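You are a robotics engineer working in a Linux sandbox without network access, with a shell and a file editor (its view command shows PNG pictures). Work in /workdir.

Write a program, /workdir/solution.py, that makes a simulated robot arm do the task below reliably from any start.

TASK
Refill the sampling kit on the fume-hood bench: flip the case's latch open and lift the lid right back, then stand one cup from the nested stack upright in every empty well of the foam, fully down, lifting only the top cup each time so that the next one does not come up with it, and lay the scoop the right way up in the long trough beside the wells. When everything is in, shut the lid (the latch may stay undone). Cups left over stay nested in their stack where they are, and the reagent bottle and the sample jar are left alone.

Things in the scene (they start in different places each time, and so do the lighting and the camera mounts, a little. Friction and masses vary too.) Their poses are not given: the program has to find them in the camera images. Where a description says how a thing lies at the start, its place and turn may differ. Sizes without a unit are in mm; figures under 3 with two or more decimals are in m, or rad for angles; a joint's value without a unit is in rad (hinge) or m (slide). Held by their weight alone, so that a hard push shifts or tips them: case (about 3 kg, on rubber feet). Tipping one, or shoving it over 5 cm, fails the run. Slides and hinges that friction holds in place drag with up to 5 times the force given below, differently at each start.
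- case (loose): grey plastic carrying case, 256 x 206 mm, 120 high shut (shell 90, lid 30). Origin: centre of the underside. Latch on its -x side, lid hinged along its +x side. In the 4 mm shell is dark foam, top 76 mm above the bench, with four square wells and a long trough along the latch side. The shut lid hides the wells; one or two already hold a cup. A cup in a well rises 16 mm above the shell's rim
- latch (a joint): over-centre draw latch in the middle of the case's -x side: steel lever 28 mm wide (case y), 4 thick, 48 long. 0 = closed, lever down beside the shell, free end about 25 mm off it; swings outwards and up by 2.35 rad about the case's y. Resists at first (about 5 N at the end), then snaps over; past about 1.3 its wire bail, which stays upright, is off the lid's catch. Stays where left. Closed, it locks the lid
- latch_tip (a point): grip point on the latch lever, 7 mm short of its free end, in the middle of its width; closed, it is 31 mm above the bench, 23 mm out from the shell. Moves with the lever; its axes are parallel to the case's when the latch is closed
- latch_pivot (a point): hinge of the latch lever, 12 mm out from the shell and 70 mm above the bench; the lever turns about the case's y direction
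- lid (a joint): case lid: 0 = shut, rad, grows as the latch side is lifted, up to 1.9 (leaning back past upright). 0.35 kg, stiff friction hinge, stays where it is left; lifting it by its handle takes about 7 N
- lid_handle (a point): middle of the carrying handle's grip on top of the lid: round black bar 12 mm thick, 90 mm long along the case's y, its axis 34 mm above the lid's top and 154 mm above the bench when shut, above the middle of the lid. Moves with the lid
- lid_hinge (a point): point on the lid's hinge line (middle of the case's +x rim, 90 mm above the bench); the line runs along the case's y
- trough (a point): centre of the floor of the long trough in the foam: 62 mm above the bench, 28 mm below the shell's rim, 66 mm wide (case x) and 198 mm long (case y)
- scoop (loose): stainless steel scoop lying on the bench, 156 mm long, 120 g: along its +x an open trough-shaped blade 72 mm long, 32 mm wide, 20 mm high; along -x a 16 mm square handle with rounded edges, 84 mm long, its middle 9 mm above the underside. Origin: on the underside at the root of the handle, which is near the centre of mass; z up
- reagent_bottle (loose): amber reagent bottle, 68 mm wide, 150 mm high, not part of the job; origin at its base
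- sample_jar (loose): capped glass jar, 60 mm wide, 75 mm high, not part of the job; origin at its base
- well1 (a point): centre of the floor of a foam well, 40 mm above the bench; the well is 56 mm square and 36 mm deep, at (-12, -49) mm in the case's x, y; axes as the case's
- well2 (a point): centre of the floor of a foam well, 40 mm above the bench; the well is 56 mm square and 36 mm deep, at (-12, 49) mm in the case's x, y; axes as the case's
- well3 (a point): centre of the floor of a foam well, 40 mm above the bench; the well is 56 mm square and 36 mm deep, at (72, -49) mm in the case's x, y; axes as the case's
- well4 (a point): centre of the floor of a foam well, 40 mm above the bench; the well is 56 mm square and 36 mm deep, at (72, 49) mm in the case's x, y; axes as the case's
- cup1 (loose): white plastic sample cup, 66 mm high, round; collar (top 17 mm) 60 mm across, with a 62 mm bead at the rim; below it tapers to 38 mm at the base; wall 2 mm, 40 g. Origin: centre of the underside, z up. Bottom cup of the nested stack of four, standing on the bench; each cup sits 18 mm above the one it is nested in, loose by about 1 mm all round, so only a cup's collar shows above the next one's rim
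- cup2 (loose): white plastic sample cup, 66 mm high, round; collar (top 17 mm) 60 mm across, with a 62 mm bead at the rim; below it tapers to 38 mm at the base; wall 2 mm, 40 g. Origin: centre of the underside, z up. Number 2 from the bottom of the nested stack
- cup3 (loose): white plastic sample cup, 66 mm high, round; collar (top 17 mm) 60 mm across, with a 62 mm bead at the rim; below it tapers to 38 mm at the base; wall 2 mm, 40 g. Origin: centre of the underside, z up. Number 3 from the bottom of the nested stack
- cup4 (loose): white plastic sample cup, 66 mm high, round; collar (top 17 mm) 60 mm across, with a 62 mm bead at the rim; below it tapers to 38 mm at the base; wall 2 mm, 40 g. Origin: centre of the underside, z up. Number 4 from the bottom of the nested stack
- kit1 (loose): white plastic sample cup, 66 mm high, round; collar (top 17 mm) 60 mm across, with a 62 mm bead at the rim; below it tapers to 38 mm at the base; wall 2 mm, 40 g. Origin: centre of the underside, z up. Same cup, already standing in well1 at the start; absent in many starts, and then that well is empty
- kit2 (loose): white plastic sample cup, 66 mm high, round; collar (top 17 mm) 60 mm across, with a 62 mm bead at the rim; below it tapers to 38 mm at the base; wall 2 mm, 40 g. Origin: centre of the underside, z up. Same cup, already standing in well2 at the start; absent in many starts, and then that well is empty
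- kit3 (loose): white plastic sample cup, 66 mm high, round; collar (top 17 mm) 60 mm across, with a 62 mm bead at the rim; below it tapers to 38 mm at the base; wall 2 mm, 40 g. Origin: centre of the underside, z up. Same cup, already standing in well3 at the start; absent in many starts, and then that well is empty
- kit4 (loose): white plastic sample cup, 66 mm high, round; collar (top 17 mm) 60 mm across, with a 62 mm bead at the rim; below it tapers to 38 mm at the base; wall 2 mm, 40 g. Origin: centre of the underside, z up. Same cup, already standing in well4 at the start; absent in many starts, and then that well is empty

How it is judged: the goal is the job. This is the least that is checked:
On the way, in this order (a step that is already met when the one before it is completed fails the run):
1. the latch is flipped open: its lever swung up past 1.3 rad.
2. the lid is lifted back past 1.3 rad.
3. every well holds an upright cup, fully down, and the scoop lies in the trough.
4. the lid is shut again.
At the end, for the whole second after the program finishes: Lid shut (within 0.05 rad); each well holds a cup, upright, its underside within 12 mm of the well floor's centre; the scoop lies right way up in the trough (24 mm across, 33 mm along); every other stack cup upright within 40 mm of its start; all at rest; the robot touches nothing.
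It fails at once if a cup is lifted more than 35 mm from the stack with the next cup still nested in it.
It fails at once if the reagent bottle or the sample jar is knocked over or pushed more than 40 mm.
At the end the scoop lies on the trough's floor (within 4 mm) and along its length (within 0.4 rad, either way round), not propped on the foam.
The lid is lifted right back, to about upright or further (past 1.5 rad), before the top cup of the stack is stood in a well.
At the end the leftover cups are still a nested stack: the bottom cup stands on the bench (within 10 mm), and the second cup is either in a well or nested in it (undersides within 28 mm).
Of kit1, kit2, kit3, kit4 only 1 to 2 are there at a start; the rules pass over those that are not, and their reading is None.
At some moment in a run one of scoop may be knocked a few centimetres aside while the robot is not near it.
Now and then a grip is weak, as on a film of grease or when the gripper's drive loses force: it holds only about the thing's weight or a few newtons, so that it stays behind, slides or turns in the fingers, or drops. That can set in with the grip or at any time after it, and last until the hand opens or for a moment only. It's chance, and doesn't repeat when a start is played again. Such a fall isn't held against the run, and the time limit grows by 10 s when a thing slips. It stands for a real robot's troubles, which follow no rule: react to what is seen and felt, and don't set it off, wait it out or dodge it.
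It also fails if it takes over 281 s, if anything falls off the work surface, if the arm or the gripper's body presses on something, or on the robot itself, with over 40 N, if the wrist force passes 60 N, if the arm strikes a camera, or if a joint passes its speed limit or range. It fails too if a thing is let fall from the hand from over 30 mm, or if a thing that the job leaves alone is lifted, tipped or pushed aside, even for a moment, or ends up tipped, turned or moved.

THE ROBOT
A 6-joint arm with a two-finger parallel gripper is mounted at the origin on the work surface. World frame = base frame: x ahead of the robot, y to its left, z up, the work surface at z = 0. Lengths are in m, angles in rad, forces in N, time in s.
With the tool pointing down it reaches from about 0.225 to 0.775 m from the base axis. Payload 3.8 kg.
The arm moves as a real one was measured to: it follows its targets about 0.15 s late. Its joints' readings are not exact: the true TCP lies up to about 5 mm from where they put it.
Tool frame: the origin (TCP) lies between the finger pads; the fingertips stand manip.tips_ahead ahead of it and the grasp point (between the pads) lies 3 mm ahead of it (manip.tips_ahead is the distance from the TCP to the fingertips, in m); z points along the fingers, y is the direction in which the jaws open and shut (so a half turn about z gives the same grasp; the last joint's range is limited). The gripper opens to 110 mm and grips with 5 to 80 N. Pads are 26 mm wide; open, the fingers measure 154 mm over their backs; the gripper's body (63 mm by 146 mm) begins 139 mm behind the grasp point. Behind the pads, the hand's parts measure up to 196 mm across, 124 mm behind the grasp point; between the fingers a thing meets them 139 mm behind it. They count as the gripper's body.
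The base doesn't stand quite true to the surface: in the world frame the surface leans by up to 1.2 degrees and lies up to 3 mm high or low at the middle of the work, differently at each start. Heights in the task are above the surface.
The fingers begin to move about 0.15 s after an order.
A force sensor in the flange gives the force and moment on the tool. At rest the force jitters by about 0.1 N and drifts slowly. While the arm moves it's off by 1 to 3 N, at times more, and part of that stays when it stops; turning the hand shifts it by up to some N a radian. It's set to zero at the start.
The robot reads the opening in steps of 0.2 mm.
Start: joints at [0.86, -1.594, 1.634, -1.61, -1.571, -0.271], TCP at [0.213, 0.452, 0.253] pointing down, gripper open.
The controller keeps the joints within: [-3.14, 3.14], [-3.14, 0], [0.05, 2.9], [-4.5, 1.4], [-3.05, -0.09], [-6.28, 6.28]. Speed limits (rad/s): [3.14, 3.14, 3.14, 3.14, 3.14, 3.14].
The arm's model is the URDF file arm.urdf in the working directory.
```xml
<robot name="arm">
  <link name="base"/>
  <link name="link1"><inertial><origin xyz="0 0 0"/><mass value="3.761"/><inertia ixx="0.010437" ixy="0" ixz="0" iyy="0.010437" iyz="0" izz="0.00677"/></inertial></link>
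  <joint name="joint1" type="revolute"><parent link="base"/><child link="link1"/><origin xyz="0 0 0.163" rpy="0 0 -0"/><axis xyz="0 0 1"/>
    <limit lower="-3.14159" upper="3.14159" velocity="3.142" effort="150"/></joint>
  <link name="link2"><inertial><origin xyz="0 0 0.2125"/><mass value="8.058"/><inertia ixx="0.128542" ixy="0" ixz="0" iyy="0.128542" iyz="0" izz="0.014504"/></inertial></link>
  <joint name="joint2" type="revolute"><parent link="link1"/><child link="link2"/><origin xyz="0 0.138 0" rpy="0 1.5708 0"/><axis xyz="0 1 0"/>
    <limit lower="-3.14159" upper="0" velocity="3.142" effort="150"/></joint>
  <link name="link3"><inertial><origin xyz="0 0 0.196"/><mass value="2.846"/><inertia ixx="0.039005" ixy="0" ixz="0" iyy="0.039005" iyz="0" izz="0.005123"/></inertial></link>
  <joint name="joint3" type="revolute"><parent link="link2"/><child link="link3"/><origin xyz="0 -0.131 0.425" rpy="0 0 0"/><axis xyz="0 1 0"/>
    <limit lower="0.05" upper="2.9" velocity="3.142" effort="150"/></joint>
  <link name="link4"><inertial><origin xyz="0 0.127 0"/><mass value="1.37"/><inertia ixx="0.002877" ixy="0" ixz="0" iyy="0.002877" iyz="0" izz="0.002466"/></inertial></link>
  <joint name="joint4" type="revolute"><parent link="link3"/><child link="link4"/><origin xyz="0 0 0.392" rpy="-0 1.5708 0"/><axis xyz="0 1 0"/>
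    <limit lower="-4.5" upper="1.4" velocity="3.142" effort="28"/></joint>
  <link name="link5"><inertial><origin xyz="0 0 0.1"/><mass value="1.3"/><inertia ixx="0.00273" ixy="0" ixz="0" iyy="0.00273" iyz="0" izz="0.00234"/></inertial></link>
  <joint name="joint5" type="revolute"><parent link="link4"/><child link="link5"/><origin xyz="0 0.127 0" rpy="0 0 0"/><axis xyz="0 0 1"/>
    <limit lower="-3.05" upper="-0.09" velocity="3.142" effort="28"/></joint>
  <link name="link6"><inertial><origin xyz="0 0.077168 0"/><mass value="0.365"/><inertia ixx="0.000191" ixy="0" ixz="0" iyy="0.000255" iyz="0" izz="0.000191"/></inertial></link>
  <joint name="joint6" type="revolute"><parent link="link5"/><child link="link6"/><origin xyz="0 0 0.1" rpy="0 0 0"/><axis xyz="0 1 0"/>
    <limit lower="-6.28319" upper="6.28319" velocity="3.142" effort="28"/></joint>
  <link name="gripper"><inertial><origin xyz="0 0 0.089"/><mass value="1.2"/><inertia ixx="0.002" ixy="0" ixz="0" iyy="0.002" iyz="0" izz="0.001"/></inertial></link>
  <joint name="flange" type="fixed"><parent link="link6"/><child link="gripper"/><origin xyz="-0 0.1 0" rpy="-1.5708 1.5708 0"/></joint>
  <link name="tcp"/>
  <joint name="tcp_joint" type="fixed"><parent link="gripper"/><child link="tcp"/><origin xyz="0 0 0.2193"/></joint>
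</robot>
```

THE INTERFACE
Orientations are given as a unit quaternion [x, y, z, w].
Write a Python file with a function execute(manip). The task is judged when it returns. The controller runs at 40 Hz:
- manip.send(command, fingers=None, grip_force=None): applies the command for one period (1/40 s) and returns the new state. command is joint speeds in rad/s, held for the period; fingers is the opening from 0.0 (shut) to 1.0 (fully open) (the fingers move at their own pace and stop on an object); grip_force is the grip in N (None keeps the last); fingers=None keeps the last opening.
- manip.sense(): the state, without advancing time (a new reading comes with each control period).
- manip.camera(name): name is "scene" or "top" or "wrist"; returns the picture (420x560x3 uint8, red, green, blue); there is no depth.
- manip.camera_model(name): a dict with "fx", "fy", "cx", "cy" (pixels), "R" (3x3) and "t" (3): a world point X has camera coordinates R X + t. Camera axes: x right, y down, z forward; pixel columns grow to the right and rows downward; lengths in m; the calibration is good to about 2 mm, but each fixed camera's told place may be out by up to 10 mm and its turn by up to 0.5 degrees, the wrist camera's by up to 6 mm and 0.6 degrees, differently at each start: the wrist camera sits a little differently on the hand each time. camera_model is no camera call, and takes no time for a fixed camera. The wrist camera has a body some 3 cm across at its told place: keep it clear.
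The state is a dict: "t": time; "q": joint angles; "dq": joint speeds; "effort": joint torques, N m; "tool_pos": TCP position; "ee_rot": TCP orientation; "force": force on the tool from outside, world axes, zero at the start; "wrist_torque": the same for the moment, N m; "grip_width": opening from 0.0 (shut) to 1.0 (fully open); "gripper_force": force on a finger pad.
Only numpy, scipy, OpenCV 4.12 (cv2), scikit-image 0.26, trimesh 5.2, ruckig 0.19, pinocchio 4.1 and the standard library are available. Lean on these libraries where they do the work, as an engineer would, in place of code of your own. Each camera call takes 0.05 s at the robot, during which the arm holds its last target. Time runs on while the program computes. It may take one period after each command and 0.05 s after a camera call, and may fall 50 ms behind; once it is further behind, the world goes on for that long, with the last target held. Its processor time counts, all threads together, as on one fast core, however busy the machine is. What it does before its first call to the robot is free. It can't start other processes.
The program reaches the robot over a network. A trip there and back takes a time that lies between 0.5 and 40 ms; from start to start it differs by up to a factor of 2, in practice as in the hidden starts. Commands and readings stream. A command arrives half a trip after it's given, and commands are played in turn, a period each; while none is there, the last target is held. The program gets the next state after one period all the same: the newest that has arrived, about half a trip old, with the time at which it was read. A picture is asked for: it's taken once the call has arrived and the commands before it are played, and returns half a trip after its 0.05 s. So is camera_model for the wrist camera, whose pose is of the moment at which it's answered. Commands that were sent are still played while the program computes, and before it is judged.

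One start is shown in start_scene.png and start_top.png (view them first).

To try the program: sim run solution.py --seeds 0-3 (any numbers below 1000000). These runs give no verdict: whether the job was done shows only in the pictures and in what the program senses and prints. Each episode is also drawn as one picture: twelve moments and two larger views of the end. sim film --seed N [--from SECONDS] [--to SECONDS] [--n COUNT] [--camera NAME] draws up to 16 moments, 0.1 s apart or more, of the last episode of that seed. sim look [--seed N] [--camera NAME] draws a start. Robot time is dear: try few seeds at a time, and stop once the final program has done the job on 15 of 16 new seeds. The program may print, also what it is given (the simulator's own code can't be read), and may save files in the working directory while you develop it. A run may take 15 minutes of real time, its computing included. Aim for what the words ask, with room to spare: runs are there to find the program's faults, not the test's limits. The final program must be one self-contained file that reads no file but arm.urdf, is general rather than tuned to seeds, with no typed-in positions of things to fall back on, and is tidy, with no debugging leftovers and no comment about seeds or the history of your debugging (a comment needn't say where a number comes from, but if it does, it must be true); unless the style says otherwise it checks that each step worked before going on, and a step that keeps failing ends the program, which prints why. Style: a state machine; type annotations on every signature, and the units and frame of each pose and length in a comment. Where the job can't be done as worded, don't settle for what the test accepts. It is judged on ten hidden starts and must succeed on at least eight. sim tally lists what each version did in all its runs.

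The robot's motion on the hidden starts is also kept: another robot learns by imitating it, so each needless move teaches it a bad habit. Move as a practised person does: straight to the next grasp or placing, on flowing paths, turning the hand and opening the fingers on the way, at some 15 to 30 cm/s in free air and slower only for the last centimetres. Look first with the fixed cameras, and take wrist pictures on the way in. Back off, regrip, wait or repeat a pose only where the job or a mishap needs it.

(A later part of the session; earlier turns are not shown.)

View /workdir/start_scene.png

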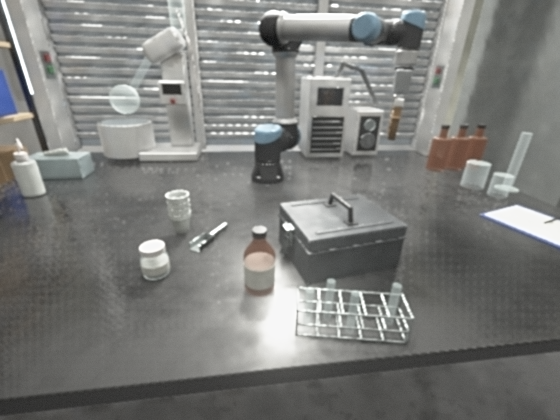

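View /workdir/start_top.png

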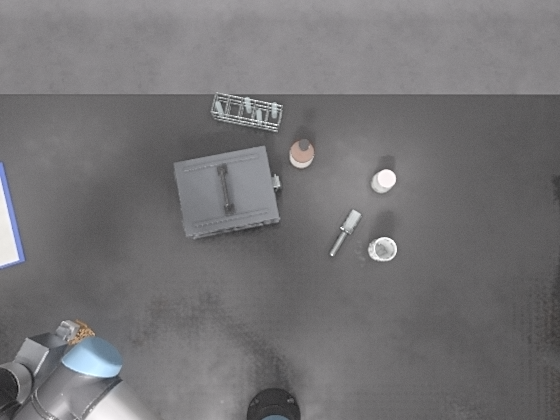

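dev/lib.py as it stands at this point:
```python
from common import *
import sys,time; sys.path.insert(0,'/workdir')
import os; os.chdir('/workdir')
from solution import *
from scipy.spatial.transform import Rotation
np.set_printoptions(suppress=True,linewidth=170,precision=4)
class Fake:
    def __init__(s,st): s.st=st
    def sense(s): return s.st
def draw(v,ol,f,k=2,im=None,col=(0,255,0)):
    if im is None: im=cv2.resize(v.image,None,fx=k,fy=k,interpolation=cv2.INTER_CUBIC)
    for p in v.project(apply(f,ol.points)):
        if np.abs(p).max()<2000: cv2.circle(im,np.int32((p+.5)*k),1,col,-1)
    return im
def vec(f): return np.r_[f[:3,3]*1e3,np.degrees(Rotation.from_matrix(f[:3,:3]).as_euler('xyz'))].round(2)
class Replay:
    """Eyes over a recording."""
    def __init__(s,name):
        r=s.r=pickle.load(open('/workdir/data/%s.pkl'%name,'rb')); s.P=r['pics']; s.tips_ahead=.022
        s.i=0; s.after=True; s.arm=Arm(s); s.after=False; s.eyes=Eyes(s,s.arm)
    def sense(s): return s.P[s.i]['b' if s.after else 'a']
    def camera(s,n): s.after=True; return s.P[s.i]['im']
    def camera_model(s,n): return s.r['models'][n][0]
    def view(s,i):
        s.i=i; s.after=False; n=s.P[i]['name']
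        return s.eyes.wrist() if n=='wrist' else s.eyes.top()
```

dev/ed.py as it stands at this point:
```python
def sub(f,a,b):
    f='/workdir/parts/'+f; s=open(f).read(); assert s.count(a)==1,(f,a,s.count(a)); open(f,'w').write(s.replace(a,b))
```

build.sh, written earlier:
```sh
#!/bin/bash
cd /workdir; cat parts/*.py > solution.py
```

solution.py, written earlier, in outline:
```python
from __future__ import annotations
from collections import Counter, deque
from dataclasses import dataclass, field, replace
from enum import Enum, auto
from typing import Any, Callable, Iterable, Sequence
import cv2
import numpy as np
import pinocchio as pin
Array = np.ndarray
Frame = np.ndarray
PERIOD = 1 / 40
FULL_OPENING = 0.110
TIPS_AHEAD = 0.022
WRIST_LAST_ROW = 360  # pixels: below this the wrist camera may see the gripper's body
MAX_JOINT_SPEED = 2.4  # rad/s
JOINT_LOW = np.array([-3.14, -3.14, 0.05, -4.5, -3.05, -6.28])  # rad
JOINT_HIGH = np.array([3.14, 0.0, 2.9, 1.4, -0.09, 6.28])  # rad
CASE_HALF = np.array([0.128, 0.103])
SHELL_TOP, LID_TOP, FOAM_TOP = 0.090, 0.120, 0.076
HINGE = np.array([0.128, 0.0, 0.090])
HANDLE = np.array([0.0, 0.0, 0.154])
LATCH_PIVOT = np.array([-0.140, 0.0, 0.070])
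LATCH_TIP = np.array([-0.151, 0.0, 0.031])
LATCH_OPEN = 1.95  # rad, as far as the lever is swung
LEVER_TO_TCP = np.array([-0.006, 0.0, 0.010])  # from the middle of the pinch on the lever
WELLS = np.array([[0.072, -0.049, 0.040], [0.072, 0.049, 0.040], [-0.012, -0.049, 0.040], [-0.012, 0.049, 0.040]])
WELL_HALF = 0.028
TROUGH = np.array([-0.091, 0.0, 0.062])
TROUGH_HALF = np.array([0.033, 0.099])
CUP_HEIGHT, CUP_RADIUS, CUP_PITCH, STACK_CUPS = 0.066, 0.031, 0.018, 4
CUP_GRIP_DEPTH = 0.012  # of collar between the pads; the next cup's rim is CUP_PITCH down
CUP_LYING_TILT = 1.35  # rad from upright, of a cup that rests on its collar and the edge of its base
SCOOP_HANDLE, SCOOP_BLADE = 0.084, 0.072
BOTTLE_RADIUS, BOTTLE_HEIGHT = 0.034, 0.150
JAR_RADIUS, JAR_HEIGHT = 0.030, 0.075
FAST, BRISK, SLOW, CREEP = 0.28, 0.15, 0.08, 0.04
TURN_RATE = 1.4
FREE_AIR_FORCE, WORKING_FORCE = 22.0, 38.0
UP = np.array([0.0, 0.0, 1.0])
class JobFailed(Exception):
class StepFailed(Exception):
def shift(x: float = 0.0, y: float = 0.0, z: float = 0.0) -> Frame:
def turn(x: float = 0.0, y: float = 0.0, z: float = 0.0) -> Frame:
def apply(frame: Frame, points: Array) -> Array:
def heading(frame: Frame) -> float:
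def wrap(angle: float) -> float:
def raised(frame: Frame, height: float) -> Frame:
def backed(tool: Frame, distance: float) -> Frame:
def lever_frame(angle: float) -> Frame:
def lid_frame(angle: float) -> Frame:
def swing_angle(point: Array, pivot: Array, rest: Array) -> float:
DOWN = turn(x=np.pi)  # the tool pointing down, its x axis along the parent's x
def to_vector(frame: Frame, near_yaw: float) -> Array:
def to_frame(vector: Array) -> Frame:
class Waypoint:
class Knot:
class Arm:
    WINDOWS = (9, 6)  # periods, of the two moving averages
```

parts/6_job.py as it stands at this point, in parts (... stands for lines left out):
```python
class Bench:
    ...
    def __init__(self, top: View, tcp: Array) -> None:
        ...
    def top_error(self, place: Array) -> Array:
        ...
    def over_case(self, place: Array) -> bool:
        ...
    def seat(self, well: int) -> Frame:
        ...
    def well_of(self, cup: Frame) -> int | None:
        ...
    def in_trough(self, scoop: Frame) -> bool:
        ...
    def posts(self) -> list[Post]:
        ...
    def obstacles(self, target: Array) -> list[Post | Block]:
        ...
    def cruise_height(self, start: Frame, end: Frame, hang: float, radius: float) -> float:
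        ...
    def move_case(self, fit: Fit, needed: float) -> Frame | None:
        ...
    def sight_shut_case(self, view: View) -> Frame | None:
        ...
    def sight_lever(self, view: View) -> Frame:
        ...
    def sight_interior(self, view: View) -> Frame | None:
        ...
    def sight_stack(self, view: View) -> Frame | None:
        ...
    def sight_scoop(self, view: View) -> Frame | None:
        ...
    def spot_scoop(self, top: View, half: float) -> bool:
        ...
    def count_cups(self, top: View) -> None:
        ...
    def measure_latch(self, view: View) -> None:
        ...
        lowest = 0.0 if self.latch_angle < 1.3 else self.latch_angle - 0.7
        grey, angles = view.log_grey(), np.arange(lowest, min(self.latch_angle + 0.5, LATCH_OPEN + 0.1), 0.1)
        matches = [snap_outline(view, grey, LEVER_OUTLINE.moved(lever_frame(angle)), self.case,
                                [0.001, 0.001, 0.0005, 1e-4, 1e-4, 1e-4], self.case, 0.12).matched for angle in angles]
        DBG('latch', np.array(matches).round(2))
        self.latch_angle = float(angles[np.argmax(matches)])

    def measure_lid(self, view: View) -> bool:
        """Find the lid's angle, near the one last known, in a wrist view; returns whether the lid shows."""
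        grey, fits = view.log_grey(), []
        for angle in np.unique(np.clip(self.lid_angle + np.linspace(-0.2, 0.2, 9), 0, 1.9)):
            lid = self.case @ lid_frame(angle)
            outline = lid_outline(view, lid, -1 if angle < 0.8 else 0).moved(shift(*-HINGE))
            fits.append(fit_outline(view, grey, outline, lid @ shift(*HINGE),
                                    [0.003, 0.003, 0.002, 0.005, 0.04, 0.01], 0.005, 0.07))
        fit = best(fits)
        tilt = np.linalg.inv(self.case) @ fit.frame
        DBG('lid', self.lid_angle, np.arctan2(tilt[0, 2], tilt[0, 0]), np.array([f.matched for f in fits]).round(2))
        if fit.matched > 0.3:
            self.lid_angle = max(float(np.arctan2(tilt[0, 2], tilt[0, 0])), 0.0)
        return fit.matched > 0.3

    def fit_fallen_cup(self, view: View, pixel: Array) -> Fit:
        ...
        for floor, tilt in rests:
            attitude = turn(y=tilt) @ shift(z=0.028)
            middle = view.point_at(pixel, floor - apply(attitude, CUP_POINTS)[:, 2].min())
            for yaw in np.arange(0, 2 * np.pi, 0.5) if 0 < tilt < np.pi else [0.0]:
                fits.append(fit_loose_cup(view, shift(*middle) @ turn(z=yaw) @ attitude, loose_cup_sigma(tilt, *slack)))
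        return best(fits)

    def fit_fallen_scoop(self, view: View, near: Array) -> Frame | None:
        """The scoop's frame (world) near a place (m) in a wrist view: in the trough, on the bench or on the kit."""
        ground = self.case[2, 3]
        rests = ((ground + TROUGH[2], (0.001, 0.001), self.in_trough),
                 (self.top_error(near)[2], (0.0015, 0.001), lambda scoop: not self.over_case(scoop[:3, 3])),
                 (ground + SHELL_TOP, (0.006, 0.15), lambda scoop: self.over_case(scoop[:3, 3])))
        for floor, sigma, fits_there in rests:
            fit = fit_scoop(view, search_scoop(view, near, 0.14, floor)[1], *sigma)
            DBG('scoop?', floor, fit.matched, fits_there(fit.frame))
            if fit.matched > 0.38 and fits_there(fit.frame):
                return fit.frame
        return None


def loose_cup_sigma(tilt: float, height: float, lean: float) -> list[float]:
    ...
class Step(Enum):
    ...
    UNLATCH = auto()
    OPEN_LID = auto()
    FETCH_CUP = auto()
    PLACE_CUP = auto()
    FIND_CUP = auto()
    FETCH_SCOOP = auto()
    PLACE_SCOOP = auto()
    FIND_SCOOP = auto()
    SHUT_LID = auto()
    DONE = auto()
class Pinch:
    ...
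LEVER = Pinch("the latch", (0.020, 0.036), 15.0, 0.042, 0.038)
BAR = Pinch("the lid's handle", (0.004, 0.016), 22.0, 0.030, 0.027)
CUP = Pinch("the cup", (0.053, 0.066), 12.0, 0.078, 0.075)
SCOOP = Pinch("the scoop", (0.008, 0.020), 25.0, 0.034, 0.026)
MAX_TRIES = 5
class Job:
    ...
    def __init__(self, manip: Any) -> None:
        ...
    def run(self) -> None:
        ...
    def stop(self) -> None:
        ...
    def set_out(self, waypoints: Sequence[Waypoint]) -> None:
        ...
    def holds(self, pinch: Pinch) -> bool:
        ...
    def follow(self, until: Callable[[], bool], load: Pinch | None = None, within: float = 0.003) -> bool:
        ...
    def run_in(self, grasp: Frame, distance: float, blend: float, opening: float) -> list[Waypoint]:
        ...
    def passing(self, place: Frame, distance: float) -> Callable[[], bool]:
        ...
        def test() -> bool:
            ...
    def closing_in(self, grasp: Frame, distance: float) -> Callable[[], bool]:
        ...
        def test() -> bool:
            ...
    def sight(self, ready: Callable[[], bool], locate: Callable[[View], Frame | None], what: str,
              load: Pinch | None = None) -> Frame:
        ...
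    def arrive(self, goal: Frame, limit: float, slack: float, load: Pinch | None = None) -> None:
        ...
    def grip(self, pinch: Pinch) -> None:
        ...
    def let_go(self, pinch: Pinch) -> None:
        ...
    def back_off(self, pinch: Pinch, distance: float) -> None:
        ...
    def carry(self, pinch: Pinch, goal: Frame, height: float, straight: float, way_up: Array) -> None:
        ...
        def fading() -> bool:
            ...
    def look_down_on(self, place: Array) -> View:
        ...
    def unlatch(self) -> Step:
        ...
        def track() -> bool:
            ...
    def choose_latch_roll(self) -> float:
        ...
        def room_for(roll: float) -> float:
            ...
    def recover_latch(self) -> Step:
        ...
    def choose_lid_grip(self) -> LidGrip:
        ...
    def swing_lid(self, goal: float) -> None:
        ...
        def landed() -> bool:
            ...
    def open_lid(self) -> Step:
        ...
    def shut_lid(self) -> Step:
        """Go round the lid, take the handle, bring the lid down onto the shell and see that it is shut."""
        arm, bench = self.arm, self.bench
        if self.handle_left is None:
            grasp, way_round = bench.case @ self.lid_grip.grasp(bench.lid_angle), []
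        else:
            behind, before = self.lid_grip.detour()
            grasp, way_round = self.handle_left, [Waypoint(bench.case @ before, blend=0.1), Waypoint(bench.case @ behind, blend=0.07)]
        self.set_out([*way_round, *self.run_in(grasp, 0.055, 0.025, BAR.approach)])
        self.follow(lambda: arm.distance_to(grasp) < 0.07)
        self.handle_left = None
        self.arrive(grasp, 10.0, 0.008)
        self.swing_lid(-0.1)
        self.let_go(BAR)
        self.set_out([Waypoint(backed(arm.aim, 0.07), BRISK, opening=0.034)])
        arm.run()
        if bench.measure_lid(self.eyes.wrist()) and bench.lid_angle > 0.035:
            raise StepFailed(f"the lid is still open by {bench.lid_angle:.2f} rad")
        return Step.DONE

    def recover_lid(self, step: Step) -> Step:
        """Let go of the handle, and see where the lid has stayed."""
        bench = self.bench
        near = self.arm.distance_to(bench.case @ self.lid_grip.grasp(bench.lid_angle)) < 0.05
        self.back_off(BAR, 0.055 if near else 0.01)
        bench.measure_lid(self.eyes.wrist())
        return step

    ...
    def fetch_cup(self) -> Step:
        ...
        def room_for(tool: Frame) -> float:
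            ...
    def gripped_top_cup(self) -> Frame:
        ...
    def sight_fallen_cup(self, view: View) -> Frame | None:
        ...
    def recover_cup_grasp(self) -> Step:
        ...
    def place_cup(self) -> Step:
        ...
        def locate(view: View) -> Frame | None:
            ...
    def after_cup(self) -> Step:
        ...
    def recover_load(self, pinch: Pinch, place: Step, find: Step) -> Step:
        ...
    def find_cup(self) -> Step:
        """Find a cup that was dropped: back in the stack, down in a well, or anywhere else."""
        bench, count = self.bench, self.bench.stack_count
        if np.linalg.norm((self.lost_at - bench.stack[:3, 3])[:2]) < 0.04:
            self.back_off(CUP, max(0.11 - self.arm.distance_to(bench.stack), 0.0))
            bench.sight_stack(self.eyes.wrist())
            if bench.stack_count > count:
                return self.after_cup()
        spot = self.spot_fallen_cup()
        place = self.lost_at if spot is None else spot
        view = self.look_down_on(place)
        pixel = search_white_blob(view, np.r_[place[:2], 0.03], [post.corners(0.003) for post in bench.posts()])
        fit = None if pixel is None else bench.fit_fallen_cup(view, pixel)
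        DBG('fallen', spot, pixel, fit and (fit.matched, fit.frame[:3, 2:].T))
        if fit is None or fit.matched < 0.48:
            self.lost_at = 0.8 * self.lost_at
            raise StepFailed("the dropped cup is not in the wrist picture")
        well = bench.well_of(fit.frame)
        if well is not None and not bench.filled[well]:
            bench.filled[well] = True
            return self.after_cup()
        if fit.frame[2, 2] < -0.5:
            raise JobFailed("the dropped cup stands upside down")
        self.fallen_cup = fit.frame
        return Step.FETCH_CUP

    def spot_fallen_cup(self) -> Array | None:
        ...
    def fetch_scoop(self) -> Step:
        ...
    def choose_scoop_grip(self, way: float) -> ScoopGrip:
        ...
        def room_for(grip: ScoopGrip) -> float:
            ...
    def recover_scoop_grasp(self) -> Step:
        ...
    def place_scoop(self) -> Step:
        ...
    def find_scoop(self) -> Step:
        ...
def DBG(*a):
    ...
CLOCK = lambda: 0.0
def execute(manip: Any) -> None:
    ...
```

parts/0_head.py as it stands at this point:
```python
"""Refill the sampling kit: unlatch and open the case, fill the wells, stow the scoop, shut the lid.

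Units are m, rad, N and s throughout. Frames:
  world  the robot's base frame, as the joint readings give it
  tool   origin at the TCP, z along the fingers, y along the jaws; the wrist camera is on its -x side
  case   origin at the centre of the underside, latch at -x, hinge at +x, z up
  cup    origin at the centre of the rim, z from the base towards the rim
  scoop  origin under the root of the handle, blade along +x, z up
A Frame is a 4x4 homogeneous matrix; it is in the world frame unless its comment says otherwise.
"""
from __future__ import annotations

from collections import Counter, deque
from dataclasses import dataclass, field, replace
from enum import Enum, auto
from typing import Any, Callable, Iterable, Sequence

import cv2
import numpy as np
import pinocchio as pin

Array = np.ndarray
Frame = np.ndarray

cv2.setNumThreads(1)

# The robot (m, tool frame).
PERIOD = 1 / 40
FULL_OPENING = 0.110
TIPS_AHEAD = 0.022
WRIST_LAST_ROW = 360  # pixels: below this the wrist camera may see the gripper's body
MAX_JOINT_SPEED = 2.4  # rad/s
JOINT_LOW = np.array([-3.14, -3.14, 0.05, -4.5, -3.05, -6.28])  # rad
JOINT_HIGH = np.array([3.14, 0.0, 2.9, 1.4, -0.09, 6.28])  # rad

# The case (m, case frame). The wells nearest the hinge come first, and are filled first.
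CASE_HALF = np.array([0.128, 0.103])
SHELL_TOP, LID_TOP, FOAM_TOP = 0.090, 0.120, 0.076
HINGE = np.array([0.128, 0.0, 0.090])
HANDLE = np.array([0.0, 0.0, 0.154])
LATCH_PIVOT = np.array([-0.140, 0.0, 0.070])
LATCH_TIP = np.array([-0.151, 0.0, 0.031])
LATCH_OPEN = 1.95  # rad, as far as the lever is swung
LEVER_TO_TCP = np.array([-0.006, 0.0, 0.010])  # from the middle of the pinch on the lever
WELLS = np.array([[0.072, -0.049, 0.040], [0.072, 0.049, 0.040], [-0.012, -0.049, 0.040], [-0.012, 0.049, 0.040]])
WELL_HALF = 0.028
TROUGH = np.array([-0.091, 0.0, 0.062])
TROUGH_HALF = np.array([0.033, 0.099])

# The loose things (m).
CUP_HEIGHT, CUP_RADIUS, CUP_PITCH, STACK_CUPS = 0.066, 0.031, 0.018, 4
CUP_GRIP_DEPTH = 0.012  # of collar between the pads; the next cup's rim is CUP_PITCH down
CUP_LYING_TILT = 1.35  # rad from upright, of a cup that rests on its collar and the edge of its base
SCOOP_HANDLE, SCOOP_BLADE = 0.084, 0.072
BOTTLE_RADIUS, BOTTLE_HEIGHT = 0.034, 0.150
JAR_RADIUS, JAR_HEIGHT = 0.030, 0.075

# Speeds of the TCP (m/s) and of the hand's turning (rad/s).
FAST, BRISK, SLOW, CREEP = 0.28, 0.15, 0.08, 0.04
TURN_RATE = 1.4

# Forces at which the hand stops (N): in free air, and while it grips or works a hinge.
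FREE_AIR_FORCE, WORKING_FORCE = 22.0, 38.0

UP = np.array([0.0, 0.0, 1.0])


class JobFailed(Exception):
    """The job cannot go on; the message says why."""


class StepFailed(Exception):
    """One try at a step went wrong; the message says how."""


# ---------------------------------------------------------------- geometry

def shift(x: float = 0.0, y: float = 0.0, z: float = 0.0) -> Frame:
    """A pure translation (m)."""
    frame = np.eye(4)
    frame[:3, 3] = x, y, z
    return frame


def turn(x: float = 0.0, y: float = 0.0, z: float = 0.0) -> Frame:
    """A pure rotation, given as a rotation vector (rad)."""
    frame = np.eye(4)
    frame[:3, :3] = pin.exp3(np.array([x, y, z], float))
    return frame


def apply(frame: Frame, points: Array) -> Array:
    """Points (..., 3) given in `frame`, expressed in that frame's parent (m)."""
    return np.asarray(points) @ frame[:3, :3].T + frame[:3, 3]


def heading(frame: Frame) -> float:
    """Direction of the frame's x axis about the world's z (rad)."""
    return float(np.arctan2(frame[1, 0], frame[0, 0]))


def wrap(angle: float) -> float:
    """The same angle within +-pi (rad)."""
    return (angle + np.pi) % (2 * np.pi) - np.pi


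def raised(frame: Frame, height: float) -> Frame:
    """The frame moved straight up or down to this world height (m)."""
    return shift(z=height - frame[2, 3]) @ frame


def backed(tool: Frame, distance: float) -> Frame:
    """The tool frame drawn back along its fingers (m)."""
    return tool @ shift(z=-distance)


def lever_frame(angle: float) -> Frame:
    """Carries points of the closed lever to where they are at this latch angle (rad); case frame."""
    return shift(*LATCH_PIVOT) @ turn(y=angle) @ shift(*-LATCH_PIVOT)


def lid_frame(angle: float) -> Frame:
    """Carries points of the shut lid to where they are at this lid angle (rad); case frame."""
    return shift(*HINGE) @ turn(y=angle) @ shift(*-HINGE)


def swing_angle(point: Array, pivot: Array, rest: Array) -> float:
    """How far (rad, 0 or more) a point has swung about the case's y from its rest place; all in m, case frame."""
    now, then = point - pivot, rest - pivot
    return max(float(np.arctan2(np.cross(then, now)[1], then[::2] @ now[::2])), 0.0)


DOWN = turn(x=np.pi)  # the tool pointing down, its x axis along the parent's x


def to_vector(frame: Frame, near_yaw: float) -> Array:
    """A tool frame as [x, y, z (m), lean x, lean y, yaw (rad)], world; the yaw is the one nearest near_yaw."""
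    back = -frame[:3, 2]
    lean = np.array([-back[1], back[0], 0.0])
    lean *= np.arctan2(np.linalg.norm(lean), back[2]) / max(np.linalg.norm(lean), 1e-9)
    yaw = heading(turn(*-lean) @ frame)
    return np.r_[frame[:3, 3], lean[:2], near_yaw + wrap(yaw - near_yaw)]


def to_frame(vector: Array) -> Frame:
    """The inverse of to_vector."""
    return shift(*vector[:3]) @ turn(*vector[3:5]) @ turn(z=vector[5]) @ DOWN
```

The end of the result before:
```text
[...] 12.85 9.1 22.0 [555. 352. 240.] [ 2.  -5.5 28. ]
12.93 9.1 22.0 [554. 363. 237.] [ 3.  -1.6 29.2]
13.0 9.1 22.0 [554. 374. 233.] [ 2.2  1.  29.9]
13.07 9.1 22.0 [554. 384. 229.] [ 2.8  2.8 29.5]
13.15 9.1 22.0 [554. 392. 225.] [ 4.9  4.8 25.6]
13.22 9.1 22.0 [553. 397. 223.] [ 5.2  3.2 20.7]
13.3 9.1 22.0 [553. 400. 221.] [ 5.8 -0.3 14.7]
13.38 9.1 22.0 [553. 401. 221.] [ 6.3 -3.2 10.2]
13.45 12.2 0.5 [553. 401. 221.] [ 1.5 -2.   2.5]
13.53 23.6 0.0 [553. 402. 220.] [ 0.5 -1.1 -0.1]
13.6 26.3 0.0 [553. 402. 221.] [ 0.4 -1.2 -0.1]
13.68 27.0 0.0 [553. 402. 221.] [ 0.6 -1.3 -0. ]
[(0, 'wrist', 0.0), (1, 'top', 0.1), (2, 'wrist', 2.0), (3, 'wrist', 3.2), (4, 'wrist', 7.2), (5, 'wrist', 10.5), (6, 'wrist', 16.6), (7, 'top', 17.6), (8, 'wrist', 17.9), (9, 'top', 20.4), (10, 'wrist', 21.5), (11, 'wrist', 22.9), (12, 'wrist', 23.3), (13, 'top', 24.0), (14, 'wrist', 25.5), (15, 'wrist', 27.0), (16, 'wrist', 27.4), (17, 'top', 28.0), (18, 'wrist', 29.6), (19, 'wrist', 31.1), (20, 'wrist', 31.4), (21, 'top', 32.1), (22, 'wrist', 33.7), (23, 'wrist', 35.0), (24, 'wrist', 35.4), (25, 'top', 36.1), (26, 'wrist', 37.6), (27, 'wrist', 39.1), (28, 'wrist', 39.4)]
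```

```bash
cd /workdir/dev; cat > t31.py <<'E'
from lib import *
import solution as S
S.DBG=lambda *a:None
R=Replay('i_11411'); b=Bench(R.view(1),R.arm.frame[:3,3])
b.sight_shut_case(R.view(2)); b.sight_lever(R.view(3)); b.sight_shut_case(R.view(4)); c0=b.case.copy()
view=R.view(5); grey=view.log_grey()
for sx in (0.003,0.008):
  for angle in (0.5,0.55,0.6,0.65):
    lid = b.case @ lid_frame(angle)
    outline = lid_outline(view, lid, -1).moved(shift(*-HINGE))
    f=fit_outline(view, grey, outline, lid @ shift(*HINGE),[sx, sx, 0.002, 0.005, 0.04, 0.02], 0.005, 0.07)
    print(sx,angle,round(f.matched,2),vec(np.linalg.inv(c0@shift(*HINGE))@f.frame))
im=draw(view,outline,f.frame)
b.sight_stack(R.view(6)); b.count_cups(R.view(7))
v=R.view(10); b.sight_interior(v); print(vec(np.linalg.inv(c0)@b.case))
cv2.imwrite('pics/t.png',np.hstack([im,draw(v,interior_outline(b.filled),b.case)])[...,::-1])
E
python3 t31.py
```

View /workdir/pics/t.png

```text
0.003 0.5 0.44 [-0.25 -3.63  1.94 -0.34 30.55 -0.5 ]
0.003 0.55 0.61 [ 1.22 -3.39  1.64 -0.55 31.75 -0.95]
0.003 0.6 0.6 [ 0.5  -3.53  1.38 -0.64 32.11 -1.09]
0.003 0.65 0.55 [ 2.84 -3.94 -0.85 -1.61 35.45 -2.71]
0.008 0.5 0.44 [-2.04 -3.83  2.3  -0.46 31.21 -0.76]
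0.008 0.55 0.59 [ 1.48 -3.47  1.11 -0.53 31.62 -0.88]
0.008 0.6 0.59 [ 0.22 -3.69  1.31 -0.71 32.24 -1.18]
0.008 0.65 0.66 [ 7.52 -4.46 -5.25 -0.99 33.23 -1.63]
[17.62 -5.06  1.54 -0.05  0.16 -0.01]
```

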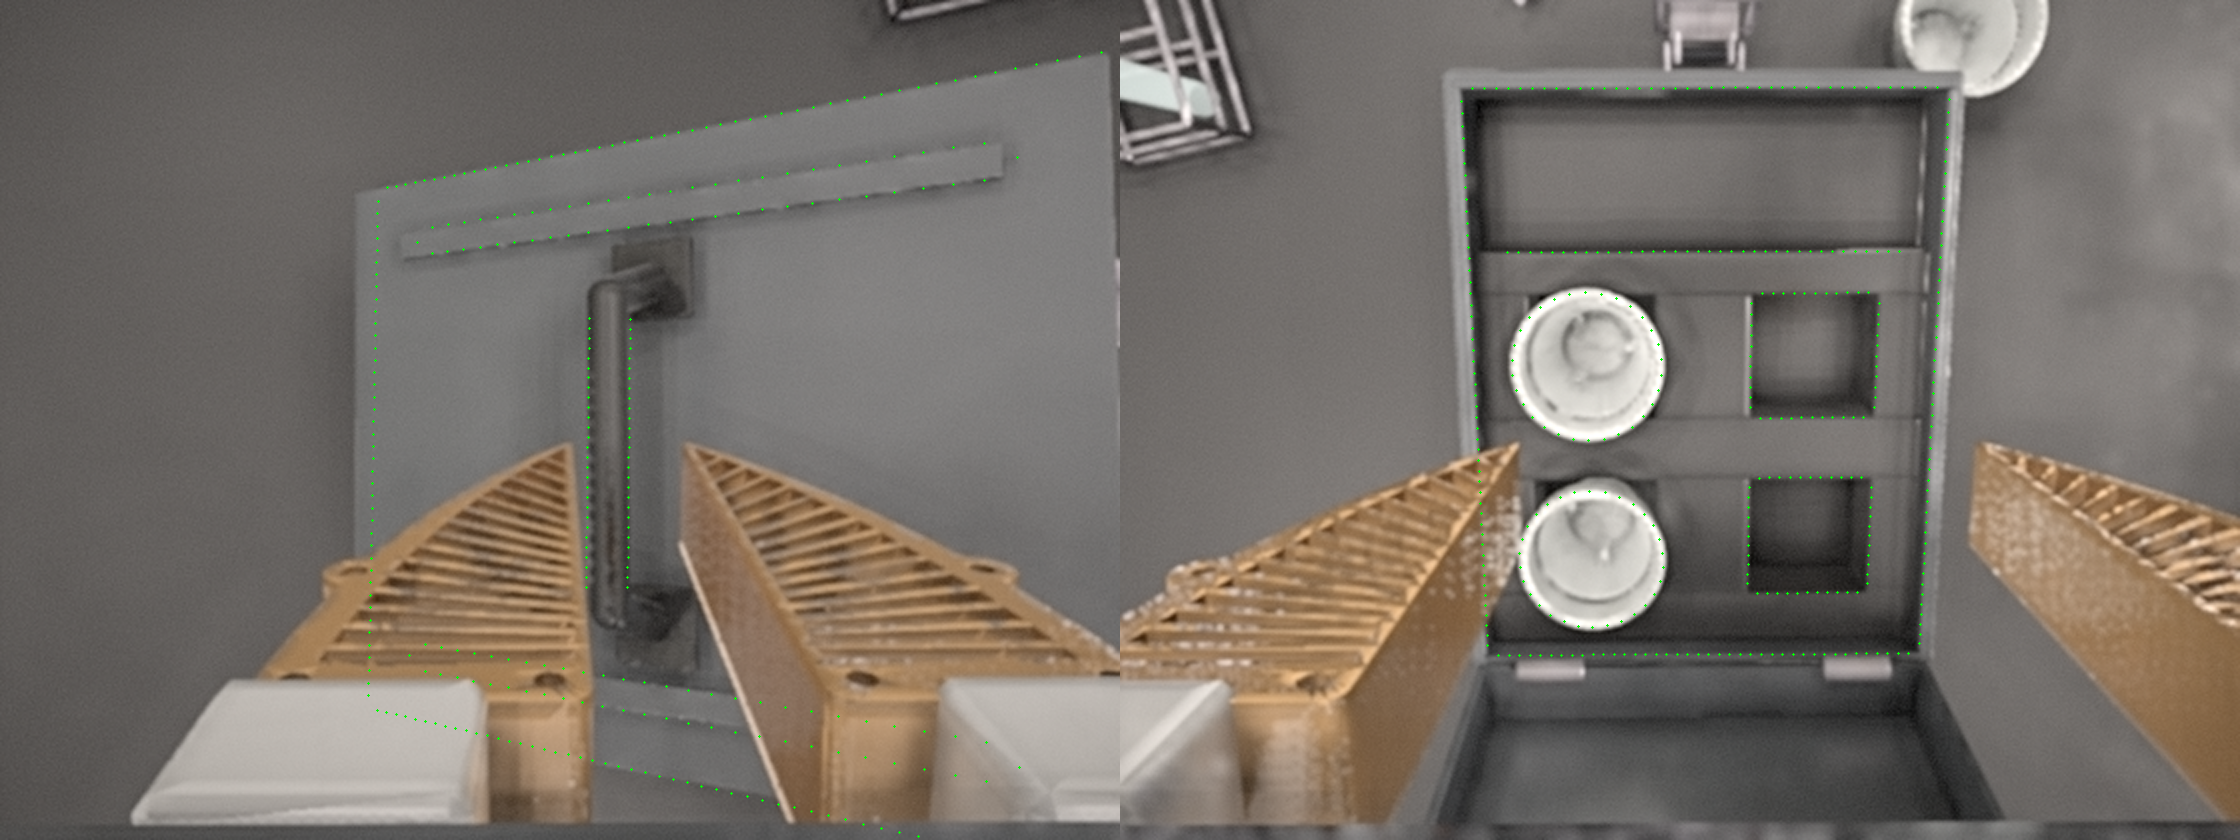

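```bash
cd /workdir/dev; cat > t31.py <<'E'
from lib import *
import solution as S
S.DBG=lambda *a:None
R=Replay('i_11411'); b=Bench(R.view(1),R.arm.frame[:3,3])
b.sight_shut_case(R.view(2)); b.sight_lever(R.view(3)); b.sight_shut_case(R.view(4)); c0=b.case.copy()
view=R.view(5); grey=view.log_grey(); res=[]
t=time.time()
for dx in (0,0.008,0.016,-0.008):
  for angle in 0.603+np.linspace(-.2,.2,9):
    lid = b.case @shift(dx)@ lid_frame(angle)
    outline = lid_outline(view, lid, -1).moved(shift(*-HINGE))
    f=fit_outline(view, grey, outline, lid @ shift(*HINGE),[0.003, 0.003, 0.002, 0.005, 0.04, 0.01], 0.005, 0.07)
    res.append((round(f.matched,2),dx,round(angle,2),vec(np.linalg.inv(c0@shift(*HINGE))@f.frame)))
print(time.time()-t)
for r in sorted(res,key=lambda r:-r[0])[:8]: print(r)
E
python3 t31.py
```

```text
1.6543700695037842
(0.73, 0.008, np.float64(0.6), array([15.16, -1.77, -0.72, -0.09, 29.7 , -0.14]))
(0.73, 0.016, np.float64(0.5), array([15.32, -1.7 , -0.48, -0.03, 29.65, -0.13]))
(0.72, 0.008, np.float64(0.55), array([15.16, -1.77, -0.64, -0.09, 29.73, -0.16]))
(0.69, 0.016, np.float64(0.55), array([15.25, -1.71, -0.28, -0.03, 29.68, -0.15]))
(0.59, 0, np.float64(0.65), array([ 6.84, -3.99, -3.85, -0.95, 33.54, -1.68]))
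(0.58, 0.008, np.float64(0.45), array([ 6.66, -2.26,  2.59, -0.05, 29.12,  0.06]))
(0.57, 0, np.float64(0.6), array([ 1.48, -3.4 ,  0.82, -0.49, 31.58, -0.79]))
(0.57, 0.008, np.float64(0.5), array([ 5.97, -2.4 ,  2.51, -0.11, 29.45, -0.06]))
```

```bash
cd /workdir/dev; python3 - <<'E'
from ed import sub
s=open('/workdir/parts/6_job.py').read()
a=s.index('    def measure_lid('); b=s.index('    def fit_fallen_scoop(')
s=s[:a]+'''    def measure_lid(self, view: View, slides: Sequence[float] = (0.0,)) -> bool:
        """Find the lid's angle, near the one last known, in a wrist view; returns whether the lid shows.

        slides are the distances (m, along its x) by which the case may have been dragged.
        """
        grey, fits = view.log_grey(), []
        for slide, angle in product(slides, np.unique(np.clip(self.lid_angle + np.linspace(-0.2, 0.2, 7), 0, 1.9))):
            lid = self.case @ shift(x=slide) @ lid_frame(angle)
            outline = lid_outline(view, lid, -1 if angle < 0.8 else 0).moved(shift(*-HINGE))
            fits.append(fit_outline(view, grey, outline, lid @ shift(*HINGE),
                                    [0.003, 0.003, 0.002, 0.005, 0.04, 0.01], 0.005, 0.07))
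        fit = best(fits)
        hinge = np.linalg.inv(self.case @ shift(*HINGE)) @ fit.frame
        DBG('lid', self.lid_angle, np.arctan2(hinge[0, 2], hinge[0, 0]), hinge[:3, 3] * 1e3, fit.matched)
        if fit.matched < 0.3:
            return False
        self.case = self.case @ shift(*hinge[:2, 3])
        self.lid_angle = max(float(np.arctan2(hinge[0, 2], hinge[0, 0])), 0.0)
        return True

    def fit_fallen_cup(self, view: View, pixel: Array) -> Fit | None:
        """The cup seen at this pixel of a wrist view, on the bench or in the case, in whatever way it rests."""
        ground = self.top_error(view.point_at(pixel, 0.03))[2]
        rests = [(False, ground, tilt, (0.001, 0.01)) for tilt in (0, CUP_LYING_TILT, np.pi)]
        rests += [(True, self.case[2, 3] + floor, tilt, (0.008, 0.2)) for floor, tilt in CUP_RESTS_IN_CASE]
        fits = []
        for in_case, floor, tilt, slack in rests:
            attitude = turn(y=tilt) @ shift(z=0.028)
            middle = view.point_at(pixel, floor - apply(attitude, CUP_POINTS)[:, 2].min())
            if self.over_case(middle) == in_case:
                fits += [fit_loose_cup(view, shift(*middle) @ turn(z=yaw) @ attitude, loose_cup_sigma(tilt, *slack))
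                         for yaw in (np.arange(0, 2 * np.pi, 0.5) if 0 < tilt < np.pi else [0.0])]
        return best(fits) if fits else None

'''+s[b:]
open('/workdir/parts/6_job.py','w').write(s)
sub('6_job.py','''        bench.measure_lid(self.eyes.wrist())
        return step''','''        bench.measure_lid(self.eyes.wrist(), np.linspace(-0.02, 0.02, 5))
        return step''')
sub('0_head.py','''from typing''','''from itertools import product
from typing''')
sub('0_head.py','''SCOOP_HANDLE, SCOOP_BLADE =''','''# How a dropped cup may rest in the case: the height of its lowest point (m, case frame) and its tilt (rad).
CUP_RESTS_IN_CASE = ((0.040, 0), (0.040 + CUP_PITCH, 0), (FOAM_TOP, 0), (0.060, 0.7), (FOAM_TOP, CUP_LYING_TILT))
SCOOP_HANDLE, SCOOP_BLADE =''')
E
../build.sh
cat > t32.py <<'E'
from lib import *
import solution as S
S.DBG=lambda *a:print(*a)
R=Replay('i_11411'); b=Bench(R.view(1),R.arm.frame[:3,3])
b.sight_shut_case(R.view(2)); b.sight_lever(R.view(3)); b.sight_shut_case(R.view(4)); b.lid_angle=.603
b.measure_lid(R.view(5),np.linspace(-.02,.02,5))
b.sight_stack(R.view(6)); b.count_cups(R.view(7))
for i in (10,14,18):
    v=R.view(i); t=time.time(); f=b.fit_fallen_cup(v,np.array([426,19.7])); print(time.time()-t,f.matched,vec(np.linalg.inv(b.case)@f.frame))
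cv2.imwrite('pics/t.png',draw(v,cup_outline(v,f.frame),f.frame)[...,::-1])
E
python3 t32.py
```

```text
case fit 0.7402892267039702
case fit 0.7142857142857143
case fit 0.7991436928415462
lid 0.603 0.5165773010333451 [15.3795 -1.6803 -0.3501] 0.7386557776706116
rim fit 0.9111111111111111 [ 0.4139 -0.1588  0.1192]
wells [ 0.6817 -0.3243  0.7134 -0.1333]
0.6995854377746582 0.47833525751501416 [-157.82  129.38    1.54 -179.56   -1.06   87.41]
0.7563517093658447 0.5241817111832273 [-159.85   83.51   37.33    0.22   78.38  -94.74]
0.7063906192779541 0.485307394238542 [-159.88   83.54   37.32   -0.05   78.37  -94.74]
```

```bash
cd /workdir/dev; python3 - <<'E'
from ed import sub
sub('6_job.py','''        view = self.look_down_on(place)
        pixel = search_white_blob(view, np.r_[place[:2], 0.03], [post.corners(0.003) for post in bench.posts()])
''','''        for _ in range(2):  # a cup that is seen aslant may be half hidden: look again from straight above it
            view = self.look_down_on(place)
            pixel = search_white_blob(view, np.r_[place[:2], 0.03], [post.corners(0.003) for post in bench.posts()])
            if pixel is None:
                break
            place = view.point_at(pixel, 0.03)
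            if bench.over_case(place) or np.linalg.norm((place - view.camera[:3, 3])[:2]) < 0.1:
                break
''')
E
../build.sh; cd ..; sim run dev/inj.py --seeds 3
```

```text
seed 3: ran (45.92 s, 0.7 s of it while the program computed)
  peaks (forces smoothed over 0.04 s; joint_speed as a share of its limit): {'wrist_N': 29.31, 'joint_speed': 0.48}
  printed:
    i_11411
      0.19 LidGrip(widest=1.8, lean=0.25, side=1)
      0.19 latch roll 0 0.087
      2.05 case fit 0.755
      2.05 the case [0.008 3.143 0.785]
      3.20 case fit 0.839
      3.20 the latch [ 0.306 -0.036  0.123]
      4.25 grip the latch 25.635 [-1.881 -0.064  1.946]
      5.47 let go [-2.716 -9.92  -1.08 ]
      5.72 next OPEN_LID
      7.22 case fit 0.758
      7.22 the lid [-2.463  0.395 -0.067]
      8.30 grip the lid's handle 9.061 [-0.439 -2.828 -0.251]
    INJECT ['open_lid', 1, 0.45, 0.6, 30] 8.4 [0.564 0.176 0.158]
    OPEN_LID: the lid's handle slipped
      9.43 let go [ 3.849  4.484 -0.103]
     10.88 lid 0.602 0.518 [15.215 -1.707 -0.489] 0.715
     10.88 next OPEN_LID
     11.98 grip the lid's handle 9.061 [-0.776 -3.36   0.343]
     13.58 swing [ 1.  1.  1.  3. 12. 15. 13. 11. 10. 10. 10.] [ 0.082 -0.44   1.54 ]
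     13.58 let go [ 4.629 -3.023  4.826]
     13.88 next FETCH_CUP
     13.88 room 0.184
     17.03 rim fit 0.933 [ 0.414 -0.159  0.119]
     17.03 the cup [-0.098  2.353 -2.144]
     17.99 wells [ 0.68  -0.257  0.698 -0.136]
     18.29 grip the cup 57.901 [-0.027  1.056  0.688]
     18.34 depth 12.086 0.755
     18.34 next PLACE_CUP
    INJECT ['place_cup', 1, 1.3, 0.2, 12] 19.6167 [ 0.448 -0.016  0.223]
    PLACE_CUP: the cup slipped
     20.27 let go [-0.044  1.353 -1.243]
     20.74 next FIND_CUP
     23.47 fallen None [284.708 109.117] (0.7777777777777778, array([[ 0.   , -0.   ,  1.   ],
           [ 0.459,  0.031,  0.068]]))
     23.47 next FETCH_CUP
     23.47 room 0.026
     24.22 fallen fit 0.927
     24.22 the cup [-0.808 -1.608  1.791]
     25.37 grip the cup 58.122 [0.057 0.01  0.389]
     25.37 next PLACE_CUP
     26.95 case fit 0.746
     26.95 the well [2.49  1.85  1.999]
     28.05 let go [-0.4   -0.786 -0.282]
     28.38 cup in well 0.722 [ 0.197 -0.792  0.581]
     28.38 next FETCH_CUP
     28.38 room 0.18
     30.31 rim fit 0.867 [ 0.415 -0.161  0.102]
     30.31 the cup [ 0.971 -2.257  0.994]
     31.28 scoop top 1.162 [-1.005  1.917 -1.053]
     31.58 grip the cup 57.68 [-0.547  1.251  0.019]
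     31.63 depth 10.604 0.792
     31.63 next PLACE_CUP
     33.64 case fit 0.543
     33.64 the well [-1.057 -0.544  0.443]
     34.59 let go [ 0.088 -0.624 -0.424]
     34.92 cup in well 0.8 [-0.535 -0.049  1.369]
     34.92 next FETCH_SCOOP
     34.98 scoop top 1.148 [-1.005  1.912  0.005]
     34.98 scoop grasp ScoopGrip(along=0.018, pitch=0, roll=0) 0.0 0.017
     36.60 scoop fit 0.702 [ 0.631 -0.041  0.001]
     36.60 the scoop [2.607 2.031 0.345]
     37.88 grip the scoop 13.702 [-0.53   0.267  1.165]
     37.88 next PLACE_SCOOP
    INJECT ['place_scoop', 1, 1.4, 0.2, 12] 39.25 [ 0.613 -0.019  0.201]
    PLACE_SCOOP: the scoop slipped
     39.90 let go [ 1.367 -0.267 -1.948]
     40.25 next FIND_SCOOP
     41.42 scoop? 0.066 0.439 False
     41.42 scoop? 0.001 0.56 True
     41.42 found scoop [ 0.644 -0.005  0.001] 0.001
    FIND_SCOOP: the scoop does not look the right way up
     41.62 next FIND_SCOOP
     42.61 scoop? 0.066 0.393 False
     42.61 scoop? 0.0 0.524 True
     42.66 found scoop [ 0.644 -0.006  0.001] 0.012
    FIND_SCOOP: the scoop does not look the right way up
     42.86 next FIND_SCOOP
     43.36 scoop? 0.066 0.395 False
     43.41 scoop? 0.0 0.597 True
     43.41 found scoop [ 0.644 -0.006  0.001] 0.014
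    FIND_SCOOP: the scoop does not look the right way up
     43.61 next FIND_SCOOP
     43.89 scoop? 0.066 0.387 False
     43.89 scoop? 0.0 0.54 True
     43.89 found scoop [ 0.644 -0.006  0.001] 0.012
    FIND_SCOOP: the scoop does not look the right way up
     44.09 next FIND_SCOOP
     44.37 scoop? 0.066 0.403 False
     44.42 scoop? 0.0 0.54 True
     44.42 found scoop [ 0.644 -0.006  0.001] 0.014
    FIND_SCOOP: the scoop does not look the right way up
    Stopped: FIND_SCOOP failed 5 times, the last because the scoop does not look the right way up
seed 3 drawn, picture: /workdir/pics/film_53_3.png
1 run
```

View /workdir/pics/film_53_3.png

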